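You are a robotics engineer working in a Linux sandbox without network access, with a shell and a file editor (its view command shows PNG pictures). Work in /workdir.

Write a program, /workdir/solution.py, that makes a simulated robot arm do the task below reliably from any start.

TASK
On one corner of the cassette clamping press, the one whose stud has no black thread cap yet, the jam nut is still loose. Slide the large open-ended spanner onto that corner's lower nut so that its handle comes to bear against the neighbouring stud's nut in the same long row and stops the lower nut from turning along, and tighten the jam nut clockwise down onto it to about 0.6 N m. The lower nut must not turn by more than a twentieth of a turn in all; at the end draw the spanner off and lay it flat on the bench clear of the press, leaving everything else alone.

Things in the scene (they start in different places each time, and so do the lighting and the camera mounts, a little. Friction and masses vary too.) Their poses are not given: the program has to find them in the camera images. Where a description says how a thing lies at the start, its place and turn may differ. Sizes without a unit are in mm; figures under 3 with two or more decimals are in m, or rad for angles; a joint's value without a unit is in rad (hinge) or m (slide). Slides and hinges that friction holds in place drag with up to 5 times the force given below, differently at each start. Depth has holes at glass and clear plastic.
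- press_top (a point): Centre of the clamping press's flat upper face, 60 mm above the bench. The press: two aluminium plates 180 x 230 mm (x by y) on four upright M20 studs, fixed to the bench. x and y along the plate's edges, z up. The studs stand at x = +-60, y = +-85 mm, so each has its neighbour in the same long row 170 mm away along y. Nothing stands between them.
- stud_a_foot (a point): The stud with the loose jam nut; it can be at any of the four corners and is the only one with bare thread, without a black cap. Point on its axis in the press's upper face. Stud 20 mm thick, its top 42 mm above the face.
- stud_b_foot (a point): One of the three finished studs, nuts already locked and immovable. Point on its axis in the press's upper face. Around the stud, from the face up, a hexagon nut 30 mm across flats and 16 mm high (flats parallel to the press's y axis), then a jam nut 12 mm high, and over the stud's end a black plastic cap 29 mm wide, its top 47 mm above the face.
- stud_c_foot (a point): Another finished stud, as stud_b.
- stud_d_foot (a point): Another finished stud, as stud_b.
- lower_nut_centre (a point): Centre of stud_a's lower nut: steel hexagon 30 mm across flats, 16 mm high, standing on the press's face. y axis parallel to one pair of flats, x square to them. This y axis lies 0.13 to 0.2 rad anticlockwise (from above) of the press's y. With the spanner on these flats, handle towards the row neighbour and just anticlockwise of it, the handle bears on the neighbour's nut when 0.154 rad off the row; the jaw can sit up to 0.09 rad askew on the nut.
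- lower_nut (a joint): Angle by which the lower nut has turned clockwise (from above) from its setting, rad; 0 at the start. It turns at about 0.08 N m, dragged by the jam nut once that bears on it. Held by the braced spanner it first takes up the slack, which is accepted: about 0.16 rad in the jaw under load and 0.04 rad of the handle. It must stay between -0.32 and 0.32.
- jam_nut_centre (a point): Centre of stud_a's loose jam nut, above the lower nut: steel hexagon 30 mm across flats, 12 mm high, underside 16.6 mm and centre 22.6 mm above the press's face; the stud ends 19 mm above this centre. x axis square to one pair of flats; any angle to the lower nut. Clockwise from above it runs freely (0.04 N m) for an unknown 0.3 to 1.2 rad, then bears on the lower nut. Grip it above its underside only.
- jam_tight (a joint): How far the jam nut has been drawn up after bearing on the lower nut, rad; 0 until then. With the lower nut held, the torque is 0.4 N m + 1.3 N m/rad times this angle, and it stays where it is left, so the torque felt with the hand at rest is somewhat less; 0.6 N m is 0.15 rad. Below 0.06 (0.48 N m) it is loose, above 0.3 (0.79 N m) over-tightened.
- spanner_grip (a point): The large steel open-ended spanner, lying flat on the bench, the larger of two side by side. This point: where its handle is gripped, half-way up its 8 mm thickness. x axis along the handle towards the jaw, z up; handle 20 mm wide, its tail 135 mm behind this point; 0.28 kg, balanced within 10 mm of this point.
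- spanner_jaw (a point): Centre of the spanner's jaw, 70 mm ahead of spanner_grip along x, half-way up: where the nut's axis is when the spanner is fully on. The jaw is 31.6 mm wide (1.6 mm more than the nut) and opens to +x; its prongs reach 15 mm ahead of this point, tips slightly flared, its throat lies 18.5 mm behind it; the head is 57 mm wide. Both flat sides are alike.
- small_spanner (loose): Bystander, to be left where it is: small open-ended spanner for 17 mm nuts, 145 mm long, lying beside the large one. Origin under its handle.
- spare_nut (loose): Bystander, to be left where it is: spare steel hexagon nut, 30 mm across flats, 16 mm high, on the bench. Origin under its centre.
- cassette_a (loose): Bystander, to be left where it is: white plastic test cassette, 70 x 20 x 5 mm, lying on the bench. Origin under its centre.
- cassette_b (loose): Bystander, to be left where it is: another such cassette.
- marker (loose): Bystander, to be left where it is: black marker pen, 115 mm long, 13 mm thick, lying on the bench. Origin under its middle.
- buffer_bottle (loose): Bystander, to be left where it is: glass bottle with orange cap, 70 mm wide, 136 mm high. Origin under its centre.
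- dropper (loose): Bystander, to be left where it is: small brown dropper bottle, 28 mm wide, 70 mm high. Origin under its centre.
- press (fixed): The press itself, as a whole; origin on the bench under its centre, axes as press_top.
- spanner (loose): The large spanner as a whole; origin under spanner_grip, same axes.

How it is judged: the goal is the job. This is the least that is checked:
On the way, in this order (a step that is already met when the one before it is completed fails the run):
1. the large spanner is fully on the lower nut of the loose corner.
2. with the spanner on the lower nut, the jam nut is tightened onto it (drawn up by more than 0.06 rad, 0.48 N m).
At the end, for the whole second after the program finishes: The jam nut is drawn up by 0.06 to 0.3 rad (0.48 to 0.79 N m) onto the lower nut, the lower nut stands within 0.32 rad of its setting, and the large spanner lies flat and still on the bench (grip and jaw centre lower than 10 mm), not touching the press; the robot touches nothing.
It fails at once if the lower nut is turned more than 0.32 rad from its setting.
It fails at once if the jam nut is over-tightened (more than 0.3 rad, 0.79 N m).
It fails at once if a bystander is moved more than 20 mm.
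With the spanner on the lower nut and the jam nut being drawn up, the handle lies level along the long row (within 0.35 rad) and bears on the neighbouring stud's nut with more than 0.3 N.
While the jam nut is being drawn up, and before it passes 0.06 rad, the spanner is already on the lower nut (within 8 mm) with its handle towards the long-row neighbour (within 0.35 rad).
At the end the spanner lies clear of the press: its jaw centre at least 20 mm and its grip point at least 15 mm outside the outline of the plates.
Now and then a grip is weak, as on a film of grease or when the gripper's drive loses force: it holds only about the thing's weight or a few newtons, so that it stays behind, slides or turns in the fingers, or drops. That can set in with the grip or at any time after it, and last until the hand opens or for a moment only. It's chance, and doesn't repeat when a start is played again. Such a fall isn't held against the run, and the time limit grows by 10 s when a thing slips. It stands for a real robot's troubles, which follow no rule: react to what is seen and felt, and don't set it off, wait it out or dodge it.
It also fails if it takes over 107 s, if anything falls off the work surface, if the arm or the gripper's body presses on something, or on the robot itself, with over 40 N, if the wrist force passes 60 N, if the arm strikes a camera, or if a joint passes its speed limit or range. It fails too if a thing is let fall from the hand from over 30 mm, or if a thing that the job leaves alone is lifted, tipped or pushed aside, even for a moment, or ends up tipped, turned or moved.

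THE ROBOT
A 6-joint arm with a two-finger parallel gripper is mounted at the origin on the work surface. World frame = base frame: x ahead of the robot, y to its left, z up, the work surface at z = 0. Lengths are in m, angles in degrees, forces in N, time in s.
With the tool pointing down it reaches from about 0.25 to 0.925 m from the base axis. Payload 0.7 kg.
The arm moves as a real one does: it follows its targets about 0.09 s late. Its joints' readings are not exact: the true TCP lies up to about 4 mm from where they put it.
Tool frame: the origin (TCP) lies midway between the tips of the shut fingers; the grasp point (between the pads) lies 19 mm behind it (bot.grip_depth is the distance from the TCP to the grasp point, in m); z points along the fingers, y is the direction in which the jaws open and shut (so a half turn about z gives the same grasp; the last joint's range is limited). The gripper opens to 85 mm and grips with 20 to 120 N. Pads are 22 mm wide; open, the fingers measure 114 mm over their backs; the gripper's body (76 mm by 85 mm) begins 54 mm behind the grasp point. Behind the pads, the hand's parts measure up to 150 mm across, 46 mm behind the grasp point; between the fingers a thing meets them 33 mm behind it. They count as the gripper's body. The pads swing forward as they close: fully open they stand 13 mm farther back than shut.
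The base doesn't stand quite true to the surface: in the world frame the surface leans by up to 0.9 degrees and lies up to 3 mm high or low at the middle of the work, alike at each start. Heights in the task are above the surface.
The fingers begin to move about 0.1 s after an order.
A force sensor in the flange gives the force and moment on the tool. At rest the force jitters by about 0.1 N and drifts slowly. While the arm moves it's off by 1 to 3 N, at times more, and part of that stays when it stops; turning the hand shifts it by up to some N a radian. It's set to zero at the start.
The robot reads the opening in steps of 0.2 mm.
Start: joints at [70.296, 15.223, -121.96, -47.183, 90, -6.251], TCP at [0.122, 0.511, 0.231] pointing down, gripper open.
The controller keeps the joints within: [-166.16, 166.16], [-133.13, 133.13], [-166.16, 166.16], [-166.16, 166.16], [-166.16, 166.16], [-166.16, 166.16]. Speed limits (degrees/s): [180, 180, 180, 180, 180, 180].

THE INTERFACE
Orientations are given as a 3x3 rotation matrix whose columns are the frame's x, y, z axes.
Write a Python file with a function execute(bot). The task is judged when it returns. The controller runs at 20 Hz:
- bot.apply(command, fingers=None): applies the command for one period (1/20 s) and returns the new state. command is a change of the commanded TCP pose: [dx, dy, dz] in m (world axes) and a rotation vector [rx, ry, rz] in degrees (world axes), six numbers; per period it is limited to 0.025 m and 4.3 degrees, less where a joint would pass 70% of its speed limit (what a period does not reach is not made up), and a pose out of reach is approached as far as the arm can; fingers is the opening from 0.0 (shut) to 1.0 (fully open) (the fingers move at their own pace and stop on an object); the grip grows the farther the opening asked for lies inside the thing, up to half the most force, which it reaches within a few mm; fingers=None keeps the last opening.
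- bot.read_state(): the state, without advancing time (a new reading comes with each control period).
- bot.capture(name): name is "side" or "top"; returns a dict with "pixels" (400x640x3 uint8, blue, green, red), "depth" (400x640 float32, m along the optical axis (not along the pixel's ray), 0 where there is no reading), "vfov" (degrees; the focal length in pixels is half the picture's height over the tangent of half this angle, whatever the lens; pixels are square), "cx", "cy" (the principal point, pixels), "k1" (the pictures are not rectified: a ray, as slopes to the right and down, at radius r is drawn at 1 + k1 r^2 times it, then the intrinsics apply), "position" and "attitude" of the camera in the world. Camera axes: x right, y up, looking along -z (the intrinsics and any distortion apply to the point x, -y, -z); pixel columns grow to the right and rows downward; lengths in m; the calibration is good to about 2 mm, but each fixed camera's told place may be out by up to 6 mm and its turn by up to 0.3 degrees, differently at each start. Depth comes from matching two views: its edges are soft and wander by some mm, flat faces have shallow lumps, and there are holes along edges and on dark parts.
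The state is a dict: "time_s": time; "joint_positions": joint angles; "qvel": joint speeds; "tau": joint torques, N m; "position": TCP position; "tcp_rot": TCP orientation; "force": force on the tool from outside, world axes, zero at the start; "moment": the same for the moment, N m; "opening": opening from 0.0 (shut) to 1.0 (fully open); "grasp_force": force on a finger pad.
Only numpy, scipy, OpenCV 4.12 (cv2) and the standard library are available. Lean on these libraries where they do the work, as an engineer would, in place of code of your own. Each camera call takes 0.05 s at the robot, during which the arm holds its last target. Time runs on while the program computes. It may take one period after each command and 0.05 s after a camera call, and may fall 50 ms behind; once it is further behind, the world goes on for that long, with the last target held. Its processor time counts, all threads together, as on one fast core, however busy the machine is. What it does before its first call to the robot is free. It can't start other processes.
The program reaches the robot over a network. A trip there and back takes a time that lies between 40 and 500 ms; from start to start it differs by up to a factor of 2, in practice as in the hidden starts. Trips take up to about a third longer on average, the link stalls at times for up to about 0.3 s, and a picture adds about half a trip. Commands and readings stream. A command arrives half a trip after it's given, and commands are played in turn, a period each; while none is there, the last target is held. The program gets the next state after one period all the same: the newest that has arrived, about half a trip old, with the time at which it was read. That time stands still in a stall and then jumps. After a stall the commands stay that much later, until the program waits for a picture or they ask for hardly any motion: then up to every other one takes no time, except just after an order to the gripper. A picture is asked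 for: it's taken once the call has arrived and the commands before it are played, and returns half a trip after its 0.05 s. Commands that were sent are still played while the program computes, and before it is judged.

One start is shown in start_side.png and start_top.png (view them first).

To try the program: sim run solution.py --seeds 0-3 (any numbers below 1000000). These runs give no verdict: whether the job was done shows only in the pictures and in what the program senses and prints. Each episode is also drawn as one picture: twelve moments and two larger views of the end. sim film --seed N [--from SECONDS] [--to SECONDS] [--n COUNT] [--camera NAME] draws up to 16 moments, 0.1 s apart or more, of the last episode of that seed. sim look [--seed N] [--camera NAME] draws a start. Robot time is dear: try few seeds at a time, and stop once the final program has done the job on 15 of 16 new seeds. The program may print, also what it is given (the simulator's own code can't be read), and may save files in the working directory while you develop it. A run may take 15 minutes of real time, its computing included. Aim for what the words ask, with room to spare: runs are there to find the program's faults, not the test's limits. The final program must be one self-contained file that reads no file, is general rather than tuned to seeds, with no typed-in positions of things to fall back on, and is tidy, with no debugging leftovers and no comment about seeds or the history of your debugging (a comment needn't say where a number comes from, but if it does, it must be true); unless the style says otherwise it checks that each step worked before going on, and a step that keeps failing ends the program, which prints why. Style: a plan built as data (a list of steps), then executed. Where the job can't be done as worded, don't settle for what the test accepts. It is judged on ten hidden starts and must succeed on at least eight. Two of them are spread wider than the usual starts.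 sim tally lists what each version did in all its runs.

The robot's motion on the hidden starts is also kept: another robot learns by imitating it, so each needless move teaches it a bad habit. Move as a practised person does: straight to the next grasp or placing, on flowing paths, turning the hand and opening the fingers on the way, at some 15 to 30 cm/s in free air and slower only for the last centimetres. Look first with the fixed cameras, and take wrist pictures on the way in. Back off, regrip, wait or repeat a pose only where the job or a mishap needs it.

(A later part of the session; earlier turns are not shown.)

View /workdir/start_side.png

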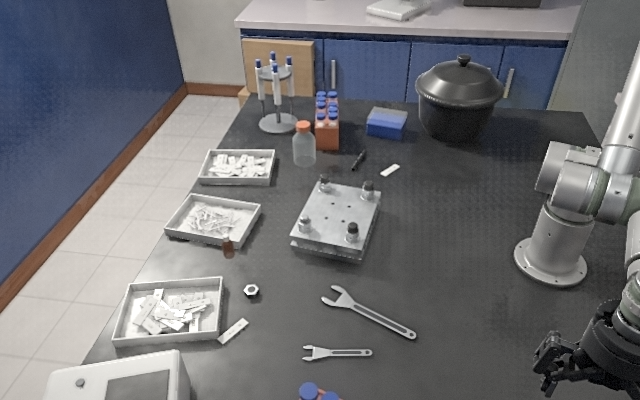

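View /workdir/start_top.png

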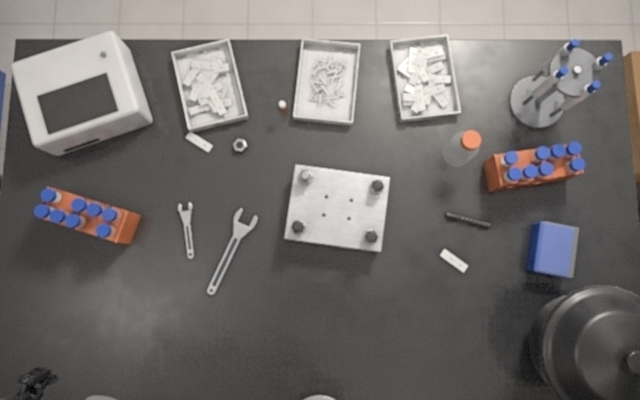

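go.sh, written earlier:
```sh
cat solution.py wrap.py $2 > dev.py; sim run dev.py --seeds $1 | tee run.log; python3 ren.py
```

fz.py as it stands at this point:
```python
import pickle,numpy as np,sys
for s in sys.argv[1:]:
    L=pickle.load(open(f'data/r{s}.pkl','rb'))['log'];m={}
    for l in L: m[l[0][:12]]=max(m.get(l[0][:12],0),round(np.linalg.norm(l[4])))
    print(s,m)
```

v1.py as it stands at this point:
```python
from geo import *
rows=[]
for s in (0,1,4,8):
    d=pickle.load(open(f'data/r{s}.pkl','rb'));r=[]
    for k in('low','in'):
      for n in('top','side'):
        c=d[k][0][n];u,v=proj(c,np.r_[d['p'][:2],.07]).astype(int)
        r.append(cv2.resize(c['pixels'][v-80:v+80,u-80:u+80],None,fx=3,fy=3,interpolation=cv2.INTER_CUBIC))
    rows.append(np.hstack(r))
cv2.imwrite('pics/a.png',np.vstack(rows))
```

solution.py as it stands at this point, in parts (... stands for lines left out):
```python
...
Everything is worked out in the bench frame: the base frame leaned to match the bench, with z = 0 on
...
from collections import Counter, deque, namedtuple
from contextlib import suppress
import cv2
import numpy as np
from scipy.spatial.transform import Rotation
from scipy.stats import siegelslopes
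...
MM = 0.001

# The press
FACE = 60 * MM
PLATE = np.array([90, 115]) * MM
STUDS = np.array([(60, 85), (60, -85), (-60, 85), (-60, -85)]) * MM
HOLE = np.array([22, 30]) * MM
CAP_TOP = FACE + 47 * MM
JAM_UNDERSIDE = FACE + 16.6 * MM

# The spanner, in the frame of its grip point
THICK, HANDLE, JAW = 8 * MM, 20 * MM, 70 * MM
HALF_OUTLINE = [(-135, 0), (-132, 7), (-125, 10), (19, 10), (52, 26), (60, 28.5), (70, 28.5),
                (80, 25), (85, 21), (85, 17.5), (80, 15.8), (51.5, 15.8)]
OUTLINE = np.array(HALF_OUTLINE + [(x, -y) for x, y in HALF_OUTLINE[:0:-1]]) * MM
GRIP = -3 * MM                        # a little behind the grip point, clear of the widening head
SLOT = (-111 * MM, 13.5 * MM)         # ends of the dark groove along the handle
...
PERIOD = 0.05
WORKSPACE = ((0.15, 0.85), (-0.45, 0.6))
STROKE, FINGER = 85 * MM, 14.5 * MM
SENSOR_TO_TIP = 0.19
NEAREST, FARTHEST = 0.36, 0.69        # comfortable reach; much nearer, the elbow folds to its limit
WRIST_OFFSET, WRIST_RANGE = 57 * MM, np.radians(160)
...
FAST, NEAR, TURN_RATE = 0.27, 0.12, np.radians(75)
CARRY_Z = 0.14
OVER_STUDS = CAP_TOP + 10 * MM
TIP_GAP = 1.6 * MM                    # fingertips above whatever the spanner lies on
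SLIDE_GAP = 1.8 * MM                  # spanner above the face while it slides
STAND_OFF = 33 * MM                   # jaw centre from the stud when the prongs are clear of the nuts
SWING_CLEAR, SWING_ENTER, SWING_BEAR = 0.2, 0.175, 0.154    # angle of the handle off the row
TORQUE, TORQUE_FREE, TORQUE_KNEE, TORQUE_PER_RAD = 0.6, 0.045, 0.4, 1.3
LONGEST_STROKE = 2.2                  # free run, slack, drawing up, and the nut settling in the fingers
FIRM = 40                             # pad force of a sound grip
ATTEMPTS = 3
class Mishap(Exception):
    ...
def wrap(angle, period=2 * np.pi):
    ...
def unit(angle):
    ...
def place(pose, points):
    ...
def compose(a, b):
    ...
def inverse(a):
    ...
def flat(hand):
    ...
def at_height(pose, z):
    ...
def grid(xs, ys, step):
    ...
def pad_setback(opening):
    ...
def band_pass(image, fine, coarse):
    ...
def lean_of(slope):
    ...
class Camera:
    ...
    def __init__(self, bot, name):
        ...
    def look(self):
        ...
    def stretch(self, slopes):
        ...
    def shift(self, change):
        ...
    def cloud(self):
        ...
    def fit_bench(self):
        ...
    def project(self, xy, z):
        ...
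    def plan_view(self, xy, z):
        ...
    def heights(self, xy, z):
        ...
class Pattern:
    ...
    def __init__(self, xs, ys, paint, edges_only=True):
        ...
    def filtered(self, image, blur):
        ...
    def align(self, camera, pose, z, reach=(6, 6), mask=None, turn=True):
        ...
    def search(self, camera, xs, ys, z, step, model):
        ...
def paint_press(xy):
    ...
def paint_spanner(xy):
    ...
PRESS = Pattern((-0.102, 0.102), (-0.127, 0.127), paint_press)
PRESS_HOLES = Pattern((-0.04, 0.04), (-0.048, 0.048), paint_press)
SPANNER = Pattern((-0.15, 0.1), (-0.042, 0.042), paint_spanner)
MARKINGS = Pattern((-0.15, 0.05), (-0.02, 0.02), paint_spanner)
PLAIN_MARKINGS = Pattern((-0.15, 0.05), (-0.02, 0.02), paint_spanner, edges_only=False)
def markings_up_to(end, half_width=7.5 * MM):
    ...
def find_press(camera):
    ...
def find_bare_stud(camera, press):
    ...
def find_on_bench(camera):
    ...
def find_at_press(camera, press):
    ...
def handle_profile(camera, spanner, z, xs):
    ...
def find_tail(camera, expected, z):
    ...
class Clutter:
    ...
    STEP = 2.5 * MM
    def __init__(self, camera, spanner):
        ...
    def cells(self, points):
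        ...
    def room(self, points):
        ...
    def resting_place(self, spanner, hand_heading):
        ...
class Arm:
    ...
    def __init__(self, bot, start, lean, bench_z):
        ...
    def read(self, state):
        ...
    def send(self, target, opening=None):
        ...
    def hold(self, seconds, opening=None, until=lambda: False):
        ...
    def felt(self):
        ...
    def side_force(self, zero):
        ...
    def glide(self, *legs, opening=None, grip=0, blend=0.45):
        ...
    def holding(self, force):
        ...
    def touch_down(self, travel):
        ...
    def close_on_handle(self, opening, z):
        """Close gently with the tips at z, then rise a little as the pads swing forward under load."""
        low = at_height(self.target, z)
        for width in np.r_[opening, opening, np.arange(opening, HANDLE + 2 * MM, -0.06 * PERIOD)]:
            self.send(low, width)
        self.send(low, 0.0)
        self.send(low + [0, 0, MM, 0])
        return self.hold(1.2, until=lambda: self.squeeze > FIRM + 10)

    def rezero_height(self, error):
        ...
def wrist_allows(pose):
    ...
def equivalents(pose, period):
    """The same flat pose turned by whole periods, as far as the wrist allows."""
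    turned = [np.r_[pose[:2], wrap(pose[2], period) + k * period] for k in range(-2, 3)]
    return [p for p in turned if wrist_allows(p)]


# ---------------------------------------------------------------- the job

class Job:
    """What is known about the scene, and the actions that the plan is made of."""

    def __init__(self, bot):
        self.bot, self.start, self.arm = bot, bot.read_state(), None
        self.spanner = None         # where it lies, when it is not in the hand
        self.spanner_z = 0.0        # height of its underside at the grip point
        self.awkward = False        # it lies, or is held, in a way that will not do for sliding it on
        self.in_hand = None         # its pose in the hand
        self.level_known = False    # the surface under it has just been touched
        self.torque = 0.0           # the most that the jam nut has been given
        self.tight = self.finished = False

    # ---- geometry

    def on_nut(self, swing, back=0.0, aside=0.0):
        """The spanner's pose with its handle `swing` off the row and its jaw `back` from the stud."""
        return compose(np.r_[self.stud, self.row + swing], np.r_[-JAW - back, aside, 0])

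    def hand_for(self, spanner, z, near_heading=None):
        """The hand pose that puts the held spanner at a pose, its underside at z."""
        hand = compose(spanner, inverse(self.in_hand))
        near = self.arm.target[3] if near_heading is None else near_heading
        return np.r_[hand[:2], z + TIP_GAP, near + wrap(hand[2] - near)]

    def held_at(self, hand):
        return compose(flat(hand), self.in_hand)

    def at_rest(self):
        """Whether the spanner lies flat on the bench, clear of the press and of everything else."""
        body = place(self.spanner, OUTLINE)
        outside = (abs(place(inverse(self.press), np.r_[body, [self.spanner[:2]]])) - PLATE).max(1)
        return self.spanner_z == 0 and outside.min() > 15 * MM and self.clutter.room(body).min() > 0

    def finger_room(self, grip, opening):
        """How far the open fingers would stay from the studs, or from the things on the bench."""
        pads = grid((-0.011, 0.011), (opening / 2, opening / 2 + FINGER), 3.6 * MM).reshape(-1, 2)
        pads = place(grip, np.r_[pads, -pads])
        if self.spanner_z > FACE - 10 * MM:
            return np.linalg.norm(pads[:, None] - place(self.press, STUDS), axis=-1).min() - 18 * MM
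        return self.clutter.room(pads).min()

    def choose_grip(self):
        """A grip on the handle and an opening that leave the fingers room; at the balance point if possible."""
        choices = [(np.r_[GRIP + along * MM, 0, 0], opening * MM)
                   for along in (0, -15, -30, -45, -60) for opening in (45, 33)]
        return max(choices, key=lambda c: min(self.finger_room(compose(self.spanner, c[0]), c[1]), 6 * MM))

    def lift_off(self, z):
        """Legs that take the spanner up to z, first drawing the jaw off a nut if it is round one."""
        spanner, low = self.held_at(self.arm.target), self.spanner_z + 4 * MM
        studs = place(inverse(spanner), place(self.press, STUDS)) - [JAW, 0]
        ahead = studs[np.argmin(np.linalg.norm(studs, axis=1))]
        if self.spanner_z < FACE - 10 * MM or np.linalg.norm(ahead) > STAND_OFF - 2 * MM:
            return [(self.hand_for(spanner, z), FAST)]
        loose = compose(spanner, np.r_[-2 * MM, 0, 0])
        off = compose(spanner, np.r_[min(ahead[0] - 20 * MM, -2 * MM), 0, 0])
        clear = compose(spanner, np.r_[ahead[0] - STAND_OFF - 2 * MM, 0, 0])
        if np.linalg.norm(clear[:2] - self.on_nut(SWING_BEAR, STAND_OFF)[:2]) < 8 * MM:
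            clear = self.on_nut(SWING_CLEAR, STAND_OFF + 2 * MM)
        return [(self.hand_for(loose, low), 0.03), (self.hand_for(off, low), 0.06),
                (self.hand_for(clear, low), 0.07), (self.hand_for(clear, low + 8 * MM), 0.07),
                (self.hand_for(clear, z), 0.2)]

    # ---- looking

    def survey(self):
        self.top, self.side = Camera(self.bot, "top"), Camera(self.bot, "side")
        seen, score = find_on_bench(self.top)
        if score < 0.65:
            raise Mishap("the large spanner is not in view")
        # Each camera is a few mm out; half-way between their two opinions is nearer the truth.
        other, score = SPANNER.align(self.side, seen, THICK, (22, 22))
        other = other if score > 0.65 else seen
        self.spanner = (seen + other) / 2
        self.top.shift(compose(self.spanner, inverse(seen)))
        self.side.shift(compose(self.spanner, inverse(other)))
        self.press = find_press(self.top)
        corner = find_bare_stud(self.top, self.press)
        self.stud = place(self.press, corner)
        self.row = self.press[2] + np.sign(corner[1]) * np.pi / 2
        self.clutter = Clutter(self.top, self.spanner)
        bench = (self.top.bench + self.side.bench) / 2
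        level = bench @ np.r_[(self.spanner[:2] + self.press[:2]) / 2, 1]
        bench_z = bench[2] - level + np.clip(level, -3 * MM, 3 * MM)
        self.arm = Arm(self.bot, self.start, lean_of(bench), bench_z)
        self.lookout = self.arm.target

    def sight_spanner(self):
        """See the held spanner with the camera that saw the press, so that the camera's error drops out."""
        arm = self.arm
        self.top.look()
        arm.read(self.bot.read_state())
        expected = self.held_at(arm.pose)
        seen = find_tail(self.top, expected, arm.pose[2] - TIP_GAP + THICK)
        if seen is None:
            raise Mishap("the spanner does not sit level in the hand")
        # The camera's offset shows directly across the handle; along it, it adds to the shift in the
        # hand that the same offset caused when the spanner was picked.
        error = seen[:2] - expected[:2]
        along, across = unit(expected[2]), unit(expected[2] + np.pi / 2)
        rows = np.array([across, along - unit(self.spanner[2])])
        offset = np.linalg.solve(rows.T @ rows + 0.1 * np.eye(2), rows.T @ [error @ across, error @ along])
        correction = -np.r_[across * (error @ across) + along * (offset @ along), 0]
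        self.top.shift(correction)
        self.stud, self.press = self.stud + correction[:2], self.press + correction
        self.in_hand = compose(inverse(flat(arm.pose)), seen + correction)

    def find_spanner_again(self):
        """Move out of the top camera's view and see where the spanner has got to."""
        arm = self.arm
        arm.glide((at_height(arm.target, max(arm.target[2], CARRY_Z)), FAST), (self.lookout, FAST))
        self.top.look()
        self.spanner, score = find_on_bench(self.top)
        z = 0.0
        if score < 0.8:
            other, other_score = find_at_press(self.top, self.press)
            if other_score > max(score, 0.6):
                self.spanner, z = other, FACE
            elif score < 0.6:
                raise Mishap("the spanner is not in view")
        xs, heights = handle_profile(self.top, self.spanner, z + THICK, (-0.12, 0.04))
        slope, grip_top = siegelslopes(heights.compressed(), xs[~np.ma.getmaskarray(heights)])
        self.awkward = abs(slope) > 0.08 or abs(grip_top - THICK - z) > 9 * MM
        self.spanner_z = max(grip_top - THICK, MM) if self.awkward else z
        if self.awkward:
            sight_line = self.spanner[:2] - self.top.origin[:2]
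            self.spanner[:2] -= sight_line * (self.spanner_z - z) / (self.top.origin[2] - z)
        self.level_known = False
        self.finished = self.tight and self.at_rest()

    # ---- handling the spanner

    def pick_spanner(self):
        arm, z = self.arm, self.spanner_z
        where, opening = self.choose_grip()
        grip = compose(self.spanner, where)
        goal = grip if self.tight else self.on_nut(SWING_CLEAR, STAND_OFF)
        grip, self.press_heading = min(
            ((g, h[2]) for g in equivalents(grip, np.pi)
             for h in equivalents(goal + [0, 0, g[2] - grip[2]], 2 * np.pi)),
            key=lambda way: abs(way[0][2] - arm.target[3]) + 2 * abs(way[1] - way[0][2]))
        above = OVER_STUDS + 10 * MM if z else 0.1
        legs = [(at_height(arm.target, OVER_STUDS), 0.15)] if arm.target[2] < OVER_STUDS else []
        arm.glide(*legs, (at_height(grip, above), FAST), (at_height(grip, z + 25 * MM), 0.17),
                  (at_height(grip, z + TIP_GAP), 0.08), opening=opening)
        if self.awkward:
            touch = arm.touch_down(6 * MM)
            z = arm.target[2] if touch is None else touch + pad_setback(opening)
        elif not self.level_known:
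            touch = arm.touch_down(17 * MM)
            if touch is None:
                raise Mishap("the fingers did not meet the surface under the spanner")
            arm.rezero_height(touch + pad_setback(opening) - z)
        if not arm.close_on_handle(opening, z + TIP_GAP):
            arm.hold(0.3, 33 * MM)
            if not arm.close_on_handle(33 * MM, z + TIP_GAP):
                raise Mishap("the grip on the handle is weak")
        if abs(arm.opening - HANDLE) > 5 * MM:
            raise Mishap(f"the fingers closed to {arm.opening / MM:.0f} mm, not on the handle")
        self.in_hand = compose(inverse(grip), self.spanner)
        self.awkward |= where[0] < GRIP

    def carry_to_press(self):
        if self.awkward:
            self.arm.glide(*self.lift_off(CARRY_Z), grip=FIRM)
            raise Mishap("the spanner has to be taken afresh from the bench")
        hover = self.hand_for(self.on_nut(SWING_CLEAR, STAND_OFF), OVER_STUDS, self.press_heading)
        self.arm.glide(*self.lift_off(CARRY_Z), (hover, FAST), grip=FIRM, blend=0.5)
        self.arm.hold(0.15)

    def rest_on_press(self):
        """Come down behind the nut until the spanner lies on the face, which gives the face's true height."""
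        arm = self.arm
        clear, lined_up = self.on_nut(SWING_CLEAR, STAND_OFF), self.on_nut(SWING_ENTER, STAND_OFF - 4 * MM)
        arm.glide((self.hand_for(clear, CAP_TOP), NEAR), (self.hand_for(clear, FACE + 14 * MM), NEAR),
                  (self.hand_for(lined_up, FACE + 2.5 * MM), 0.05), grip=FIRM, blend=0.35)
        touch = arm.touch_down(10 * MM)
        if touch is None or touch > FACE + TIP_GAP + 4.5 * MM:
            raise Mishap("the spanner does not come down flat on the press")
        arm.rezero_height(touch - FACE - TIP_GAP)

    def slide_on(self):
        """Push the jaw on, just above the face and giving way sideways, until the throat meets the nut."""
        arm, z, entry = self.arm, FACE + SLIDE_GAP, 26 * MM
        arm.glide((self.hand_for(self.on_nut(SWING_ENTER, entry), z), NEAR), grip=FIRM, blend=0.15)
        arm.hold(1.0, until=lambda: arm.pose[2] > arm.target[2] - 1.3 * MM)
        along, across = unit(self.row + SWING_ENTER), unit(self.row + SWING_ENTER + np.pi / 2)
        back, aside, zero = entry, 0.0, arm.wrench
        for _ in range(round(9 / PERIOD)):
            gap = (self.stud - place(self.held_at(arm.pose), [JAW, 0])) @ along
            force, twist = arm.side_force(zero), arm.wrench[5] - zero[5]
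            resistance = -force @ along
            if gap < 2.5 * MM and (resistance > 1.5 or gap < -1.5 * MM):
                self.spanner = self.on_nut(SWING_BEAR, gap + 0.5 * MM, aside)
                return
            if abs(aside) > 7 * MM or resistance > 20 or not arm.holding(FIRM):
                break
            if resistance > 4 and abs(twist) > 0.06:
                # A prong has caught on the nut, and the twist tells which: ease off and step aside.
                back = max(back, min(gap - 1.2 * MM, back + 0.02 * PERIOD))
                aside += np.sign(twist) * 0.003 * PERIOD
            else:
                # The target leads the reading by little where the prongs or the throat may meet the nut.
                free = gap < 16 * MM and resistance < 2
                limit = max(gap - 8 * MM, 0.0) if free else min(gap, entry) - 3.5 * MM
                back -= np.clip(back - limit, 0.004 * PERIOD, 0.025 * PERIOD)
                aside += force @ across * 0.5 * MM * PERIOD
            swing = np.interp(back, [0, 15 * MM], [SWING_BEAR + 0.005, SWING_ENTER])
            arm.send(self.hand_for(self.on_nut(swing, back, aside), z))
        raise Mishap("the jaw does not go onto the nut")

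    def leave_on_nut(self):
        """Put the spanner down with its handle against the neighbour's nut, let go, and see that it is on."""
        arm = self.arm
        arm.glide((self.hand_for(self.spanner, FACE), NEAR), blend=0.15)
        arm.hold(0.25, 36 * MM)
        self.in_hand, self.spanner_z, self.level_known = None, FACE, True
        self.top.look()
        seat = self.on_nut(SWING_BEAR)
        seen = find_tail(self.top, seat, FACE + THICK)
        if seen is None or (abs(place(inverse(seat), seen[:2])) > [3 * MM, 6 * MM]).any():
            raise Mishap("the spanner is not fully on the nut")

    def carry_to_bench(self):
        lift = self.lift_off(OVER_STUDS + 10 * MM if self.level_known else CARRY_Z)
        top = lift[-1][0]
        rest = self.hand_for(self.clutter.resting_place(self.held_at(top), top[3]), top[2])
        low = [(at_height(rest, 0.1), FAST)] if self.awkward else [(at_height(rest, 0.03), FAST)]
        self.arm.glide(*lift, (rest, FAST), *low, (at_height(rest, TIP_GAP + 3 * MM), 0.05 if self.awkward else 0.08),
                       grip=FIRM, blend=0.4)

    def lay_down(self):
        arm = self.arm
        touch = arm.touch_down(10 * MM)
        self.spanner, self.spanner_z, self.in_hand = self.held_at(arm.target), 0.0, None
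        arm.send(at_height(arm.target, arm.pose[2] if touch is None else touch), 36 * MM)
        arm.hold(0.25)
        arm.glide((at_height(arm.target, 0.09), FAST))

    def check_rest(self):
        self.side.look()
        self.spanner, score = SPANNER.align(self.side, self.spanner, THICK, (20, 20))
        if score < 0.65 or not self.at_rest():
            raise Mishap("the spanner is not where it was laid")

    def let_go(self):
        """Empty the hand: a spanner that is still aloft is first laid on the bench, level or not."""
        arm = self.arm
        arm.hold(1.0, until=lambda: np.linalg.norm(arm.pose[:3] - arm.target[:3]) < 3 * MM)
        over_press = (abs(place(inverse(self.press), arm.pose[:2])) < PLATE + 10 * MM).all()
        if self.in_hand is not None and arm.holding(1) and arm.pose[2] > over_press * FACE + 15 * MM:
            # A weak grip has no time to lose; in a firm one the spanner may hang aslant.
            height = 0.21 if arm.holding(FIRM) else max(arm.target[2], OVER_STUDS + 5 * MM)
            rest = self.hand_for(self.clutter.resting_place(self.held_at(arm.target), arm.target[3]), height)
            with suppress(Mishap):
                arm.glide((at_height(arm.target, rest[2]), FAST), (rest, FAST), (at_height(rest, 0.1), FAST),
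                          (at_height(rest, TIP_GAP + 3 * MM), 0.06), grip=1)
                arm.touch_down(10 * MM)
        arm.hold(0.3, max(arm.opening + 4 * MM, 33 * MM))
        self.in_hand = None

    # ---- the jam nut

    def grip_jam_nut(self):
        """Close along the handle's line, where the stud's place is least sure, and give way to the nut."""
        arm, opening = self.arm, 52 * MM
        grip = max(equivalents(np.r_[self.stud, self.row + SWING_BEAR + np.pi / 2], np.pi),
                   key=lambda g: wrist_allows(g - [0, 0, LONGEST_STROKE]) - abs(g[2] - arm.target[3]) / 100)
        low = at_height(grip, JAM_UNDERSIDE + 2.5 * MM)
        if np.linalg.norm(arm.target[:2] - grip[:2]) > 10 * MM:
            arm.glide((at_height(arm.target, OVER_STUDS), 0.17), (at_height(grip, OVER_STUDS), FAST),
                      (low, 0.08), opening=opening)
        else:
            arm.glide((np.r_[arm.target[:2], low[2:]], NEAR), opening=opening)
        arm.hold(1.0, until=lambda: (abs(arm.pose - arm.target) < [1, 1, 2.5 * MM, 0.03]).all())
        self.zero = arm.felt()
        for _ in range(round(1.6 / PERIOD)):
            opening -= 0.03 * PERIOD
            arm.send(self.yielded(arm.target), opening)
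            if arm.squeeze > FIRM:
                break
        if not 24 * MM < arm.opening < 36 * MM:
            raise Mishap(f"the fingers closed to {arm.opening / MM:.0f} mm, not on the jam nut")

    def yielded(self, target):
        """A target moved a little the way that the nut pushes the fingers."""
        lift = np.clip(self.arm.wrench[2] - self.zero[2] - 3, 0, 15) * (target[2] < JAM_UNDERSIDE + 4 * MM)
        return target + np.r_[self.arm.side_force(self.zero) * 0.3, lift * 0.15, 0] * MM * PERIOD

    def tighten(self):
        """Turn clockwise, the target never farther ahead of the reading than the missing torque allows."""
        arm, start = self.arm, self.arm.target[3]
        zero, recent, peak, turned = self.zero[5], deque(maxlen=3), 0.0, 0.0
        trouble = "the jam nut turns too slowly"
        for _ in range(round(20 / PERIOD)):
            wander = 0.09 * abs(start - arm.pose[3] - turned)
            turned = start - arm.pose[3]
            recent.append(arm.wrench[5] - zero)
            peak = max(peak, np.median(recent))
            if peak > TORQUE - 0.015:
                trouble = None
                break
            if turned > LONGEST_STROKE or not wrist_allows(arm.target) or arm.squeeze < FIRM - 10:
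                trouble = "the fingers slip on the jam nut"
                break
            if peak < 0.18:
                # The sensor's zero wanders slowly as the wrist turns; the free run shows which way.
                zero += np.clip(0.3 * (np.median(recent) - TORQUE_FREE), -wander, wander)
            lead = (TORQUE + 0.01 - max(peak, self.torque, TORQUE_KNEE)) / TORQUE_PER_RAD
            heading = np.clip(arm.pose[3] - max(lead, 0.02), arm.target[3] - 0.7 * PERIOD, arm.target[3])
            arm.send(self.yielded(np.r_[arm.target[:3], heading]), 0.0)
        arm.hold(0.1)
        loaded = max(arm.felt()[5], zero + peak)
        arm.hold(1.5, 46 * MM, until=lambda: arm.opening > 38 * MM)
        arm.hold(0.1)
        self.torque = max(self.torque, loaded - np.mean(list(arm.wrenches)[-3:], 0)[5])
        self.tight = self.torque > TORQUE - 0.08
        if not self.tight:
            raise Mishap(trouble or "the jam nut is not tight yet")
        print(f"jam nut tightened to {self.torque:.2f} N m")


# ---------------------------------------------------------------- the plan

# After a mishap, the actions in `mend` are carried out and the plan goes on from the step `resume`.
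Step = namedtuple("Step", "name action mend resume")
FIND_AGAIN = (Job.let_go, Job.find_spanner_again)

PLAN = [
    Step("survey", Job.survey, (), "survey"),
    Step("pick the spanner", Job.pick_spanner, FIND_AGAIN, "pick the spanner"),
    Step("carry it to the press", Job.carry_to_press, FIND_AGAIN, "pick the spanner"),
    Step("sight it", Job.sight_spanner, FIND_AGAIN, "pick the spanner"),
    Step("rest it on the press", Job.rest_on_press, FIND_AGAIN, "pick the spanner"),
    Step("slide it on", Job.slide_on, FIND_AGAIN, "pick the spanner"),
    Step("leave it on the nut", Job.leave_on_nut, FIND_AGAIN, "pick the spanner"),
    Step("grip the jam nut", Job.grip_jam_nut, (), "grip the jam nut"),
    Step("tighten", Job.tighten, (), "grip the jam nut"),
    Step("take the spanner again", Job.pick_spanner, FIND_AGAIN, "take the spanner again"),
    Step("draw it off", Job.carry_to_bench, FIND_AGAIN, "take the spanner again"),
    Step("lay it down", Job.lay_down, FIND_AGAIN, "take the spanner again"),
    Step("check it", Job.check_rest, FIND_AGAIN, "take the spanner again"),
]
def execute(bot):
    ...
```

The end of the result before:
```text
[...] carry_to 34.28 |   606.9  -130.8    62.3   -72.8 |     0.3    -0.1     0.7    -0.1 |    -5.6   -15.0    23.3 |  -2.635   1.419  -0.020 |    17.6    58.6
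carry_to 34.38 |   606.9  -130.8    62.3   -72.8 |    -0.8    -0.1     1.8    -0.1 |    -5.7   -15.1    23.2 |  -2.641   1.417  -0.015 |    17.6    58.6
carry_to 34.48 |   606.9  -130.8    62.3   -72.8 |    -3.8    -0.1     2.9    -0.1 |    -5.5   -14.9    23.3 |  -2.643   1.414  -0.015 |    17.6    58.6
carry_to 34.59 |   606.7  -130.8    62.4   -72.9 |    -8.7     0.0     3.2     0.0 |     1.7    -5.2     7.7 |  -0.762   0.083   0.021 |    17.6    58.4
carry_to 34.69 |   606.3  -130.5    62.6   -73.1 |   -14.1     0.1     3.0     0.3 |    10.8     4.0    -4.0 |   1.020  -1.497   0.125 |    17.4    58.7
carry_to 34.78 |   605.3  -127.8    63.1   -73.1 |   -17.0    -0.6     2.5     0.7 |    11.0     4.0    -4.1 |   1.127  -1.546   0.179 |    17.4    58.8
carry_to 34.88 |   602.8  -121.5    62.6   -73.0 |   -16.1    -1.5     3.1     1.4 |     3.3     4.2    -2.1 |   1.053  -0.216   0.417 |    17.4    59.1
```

```bash
cd /workdir; python3 - <<'E'
s=open('solution.py').read()
def between(a,b,new):
    global s
    i=s.index(a);j=s.index(b,i);s=s[:i]+new+s[j:]
between("        self.zero = arm.felt()\n","        if not 24 * MM",'''        self.zero = arm.felt()
        closing, off_centre, centred = unit(grip[2] + np.pi / 2), 0.0, False
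        for _ in range(round(5 / PERIOD)):
            push = arm.side_force(self.zero) @ closing
            if not centred and (abs(push) > 3 or arm.opening < NUT_CORNERS):
                # One finger arrives first; the opening at that moment tells how far off centre the hand is.
                off_centre = np.sign(push) * (arm.opening - (NUT_FLATS + NUT_CORNERS) / 2) / 2 * (abs(push) > 3)
                centred = True
            step = np.clip(off_centre, -0.8 * MM, 0.8 * MM)
            off_centre -= step
            if not step:
                opening = max(opening - 0.03 * PERIOD, 0 if centred else min(opening, arm.opening - 6 * MM))
            arm.send(arm.target + np.r_[step * closing, 0, 0], opening)
            if arm.squeeze > FIRM or opening == 0:
                break
''')
s=s.replace("JAM_UNDERSIDE = FACE + 16.6 * MM\n","JAM_UNDERSIDE = FACE + 16.6 * MM\nNUT_FLATS, NUT_CORNERS = 30 * MM, 34.6 * MM\n")
s=s.replace("self.send(low + [0, 0, MM, 0])","self.send(low + [0, 0, 1.5 * MM, 0])")
open('solution.py','w').write(s)
E
cat > faults.txt <<'E'
{380152:[('carry_to_press',33,8,26)],
 359794:[('carry_to_press',33,8,26)],
 342015:[('carry_to_press',20,8,19.7)],
 353374:[('tighten',12,10,40),('carry_to_bench',23,8,26)],
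 366391:[('carry_to_press',30,8,26)],
 343027:[('carry_to_press',18,6,19.8)]}
E
bash go.sh 17,0-4 inj.py; python3 fz.py 17 0 1 2 3 4;  python3 - <<'E'
import pickle,cv2,numpy as np
ims=[]
for s in(17,0,1,2,3,4):
    d=pickle.load(open(f'data/r{s}.pkl','rb'))
    P=[p for p in d['pics'] if p[0]=='find_spanner_again'] or d['pics']
    ims.append(cv2.resize(P[0][2]['pixels'][100:330,150:450],None,fx=2,fy=2,interpolation=cv2.INTER_CUBIC))
cv2.imwrite('pics/a.png',np.vstack([np.hstack(ims[:3]),np.hstack(ims[3:])]))
E
```

View /workdir/pics/a.png

```text
seed 17: ran (39.76 s, 0.83 s of it while the program computed)
   {'wrist_N': 29.19, 'joint_speed': 0.5}
    [0.7 pick_spanner] dz -3.6 [5.9 carry_to_press] <INJECT> carry it to the press: the spanner slips in the fingers
    [8.1 let_go] [8.8 find_spanner_again] [12.8 pick_spanner] dz -0.3 [18.3 carry_to_press] tail [-2.2   1.84 -0.01] [19.9 rest_on_press] dz 0.2 [21.6 slide_on] [23.7 leave_on_nut] tail [ 0.42 -0.81  0.48] [24.4 grip_jam_nut] [28.3 tighten] jam nut tightened to 0.61 N m
    [31.6 pick_spanner] [33.9 carry_to_bench] [36.8 lay_down] done
    key 380152
seed 0: ran (68.02 s, 1.63 s of it while the program computed)
   {'wrist_N': 26.51, 'joint_speed': 0.45}
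    [0.9 pick_spanner] dz -0.3 [5.8 carry_to_press] <INJECT> carry it to the press: the spanner slips in the fingers
    [7.9 let_go] [8.6 find_spanner_again] [12.3 pick_spanner] dz 0.8 [17.8 carry_to_press] tail [-2.01  2.44 -0.28] [20.1 rest_on_press] dz 1.4 [21.4 slide_on] [24.7 leave_on_nut] tail [ 0.25 -0.88  0.01] [25.4 grip_jam_nut] [30.5 tighten] jam nut tightened to 0.62 N m
    [35.6 pick_spanner] [37.9 carry_to_bench] draw it off: the spanner slips in the fingers
    [38.3 let_go] [38.8 find_spanner_again] [43.4 pick_spanner] dz -0.9 [49.7 carry_to_bench] draw it off: the spanner slips in the fingers
    [50.1 let_go] [50.5 find_spanner_again] [55.1 pick_spanner] dz 0.0 [61.0 carry_to_bench] [64.3 lay_down] done
    key 359794
seed 1: ran (38.59 s, 0.5 s of it while the program computed)
   {'wrist_N': 26.85, 'joint_speed': 0.53}
    [0.7 pick_spanner] dz -0.8 [5.2 carry_to_press] <INJECT> carry it to the press: the spanner slips in the fingers
    [6.6 let_go] [9.4 find_spanner_again] [12.4 pick_spanner] dz 0.3 [16.9 carry_to_press] tail [-0.75  1.08 -0.01] [19.6 rest_on_press] dz 1.9 [20.9 slide_on] [23.3 leave_on_nut] tail [ 0.55 -2.24  0.29] [23.9 grip_jam_nut] [27.8 tighten] jam nut tightened to 0.63 N m
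    [30.0 pick_spanner] [32.6 carry_to_bench] [35.5 lay_down] done
    key 342015
seed 2: ran (32.11 s, 0.52 s of it while the program computed)
   {'wrist_N': 17.71, 'joint_speed': 0.54}
    [0.8 pick_spanner] dz -1.8 [5.9 carry_to_press] tail [ 9.56 10.11 -0.02] [8.6 rest_on_press] dz 1.9 [10.0 slide_on] [12.6 leave_on_nut] tail [0.06 0.05 0.09] [13.2 grip_jam_nut] [17.2 tighten] <INJECT> tighten: the fingers slip on the jam nut
    [18.4 grip_jam_nut] [20.9 tighten] jam nut tightened to 0.60 N m
    [22.4 pick_spanner] [25.4 carry_to_bench] <INJECT> draw it off: the spanner slips in the fingers
    [27.0 let_go] [27.5 find_spanner_again] done
    key 353374
seed 3: ran (53.53 s, 0.72 s of it while the program computed)
   {'wrist_N': 31.53, 'joint_speed': 0.38}
    [0.7 pick_spanner] dz -4.2 [6.3 carry_to_press] <INJECT> carry it to the press: the spanner slips in the fingers
    [8.3 let_go] [9.1 find_spanner_again] [12.8 pick_spanner] dz -0.3 [18.1 carry_to_press] carry it to the press: the spanner slips in the fingers
    [18.6 let_go] [22.7 find_spanner_again] [26.1 pick_spanner] dz 0.3 [31.0 carry_to_press] tail [1.57 0.62 0.03] [33.4 rest_on_press] dz -0.7 [35.1 slide_on] [37.6 leave_on_nut] tail [-0.05 -0.2  -0.  ] [38.2 grip_jam_nut] [42.1 tighten] jam nut tightened to 0.61 N m
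    [45.1 pick_spanner] [47.4 carry_to_bench] [50.5 lay_down] done
    key 366391
seed 4: ran (38.16 s, 0.55 s of it while the program computed)
   {'wrist_N': 20.45, 'joint_speed': 0.43}
    [0.8 pick_spanner] dz 0.4 [6.0 carry_to_press] <INJECT> carry it to the press: the spanner slips in the fingers
    [7.3 let_go] [7.8 find_spanner_again] [11.1 pick_spanner] dz 0.1 [16.0 carry_to_press] tail [-0.59  0.66 -0.23] [18.4 rest_on_press] dz 1.4 [20.0 slide_on] [22.2 leave_on_nut] tail [ 0.38 -2.21 -0.24] [22.8 grip_jam_nut] [26.6 tighten] jam nut tightened to 0.63 N m
    [29.9 pick_spanner] [32.2 carry_to_bench] [35.0 lay_down] done
    key 343027
6 run
17 {'pick_spanner': 25, 'carry_to_pre': 5, 'let_go': 2, 'find_spanner': 4, 'rest_on_pres': 4, 'slide_on': 10, 'leave_on_nut': 6, 'grip_jam_nut': 29, 'tighten': 30, 'carry_to_ben': 16, 'lay_down': 6}
0 {'pick_spanner': 30, 'carry_to_pre': 12, 'let_go': 16, 'find_spanner': 16, 'rest_on_pres': 6, 'slide_on': 8, 'leave_on_nut': 10, 'grip_jam_nut': 23, 'tighten': 23, 'carry_to_ben': 25, 'lay_down': 12}
1 {'pick_spanner': 33, 'carry_to_pre': 10, 'let_go': 10, 'find_spanner': 5, 'rest_on_pres': 6, 'slide_on': 7, 'leave_on_nut': 4, 'grip_jam_nut': 20, 'tighten': 22, 'carry_to_ben': 18, 'lay_down': 18}
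2 {'pick_spanner': 21, 'carry_to_pre': 7, 'rest_on_pres': 5, 'slide_on': 7, 'leave_on_nut': 7, 'grip_jam_nut': 13, 'tighten': 17, 'carry_to_ben': 12, 'let_go': 5, 'find_spanner': 6}
3 {'pick_spanner': 23, 'carry_to_pre': 6, 'let_go': 12, 'find_spanner': 4, 'rest_on_pres': 4, 'slide_on': 7, 'leave_on_nut': 5, 'grip_jam_nut': 28, 'tighten': 30, 'carry_to_ben': 22, 'lay_down': 5}
4 {'pick_spanner': 19, 'carry_to_pre': 8, 'let_go': 5, 'find_spanner': 5, 'rest_on_pres': 5, 'slide_on': 9, 'leave_on_nut': 5, 'grip_jam_nut': 12, 'tighten': 15, 'carry_to_ben': 22, 'lay_down': 15}
```

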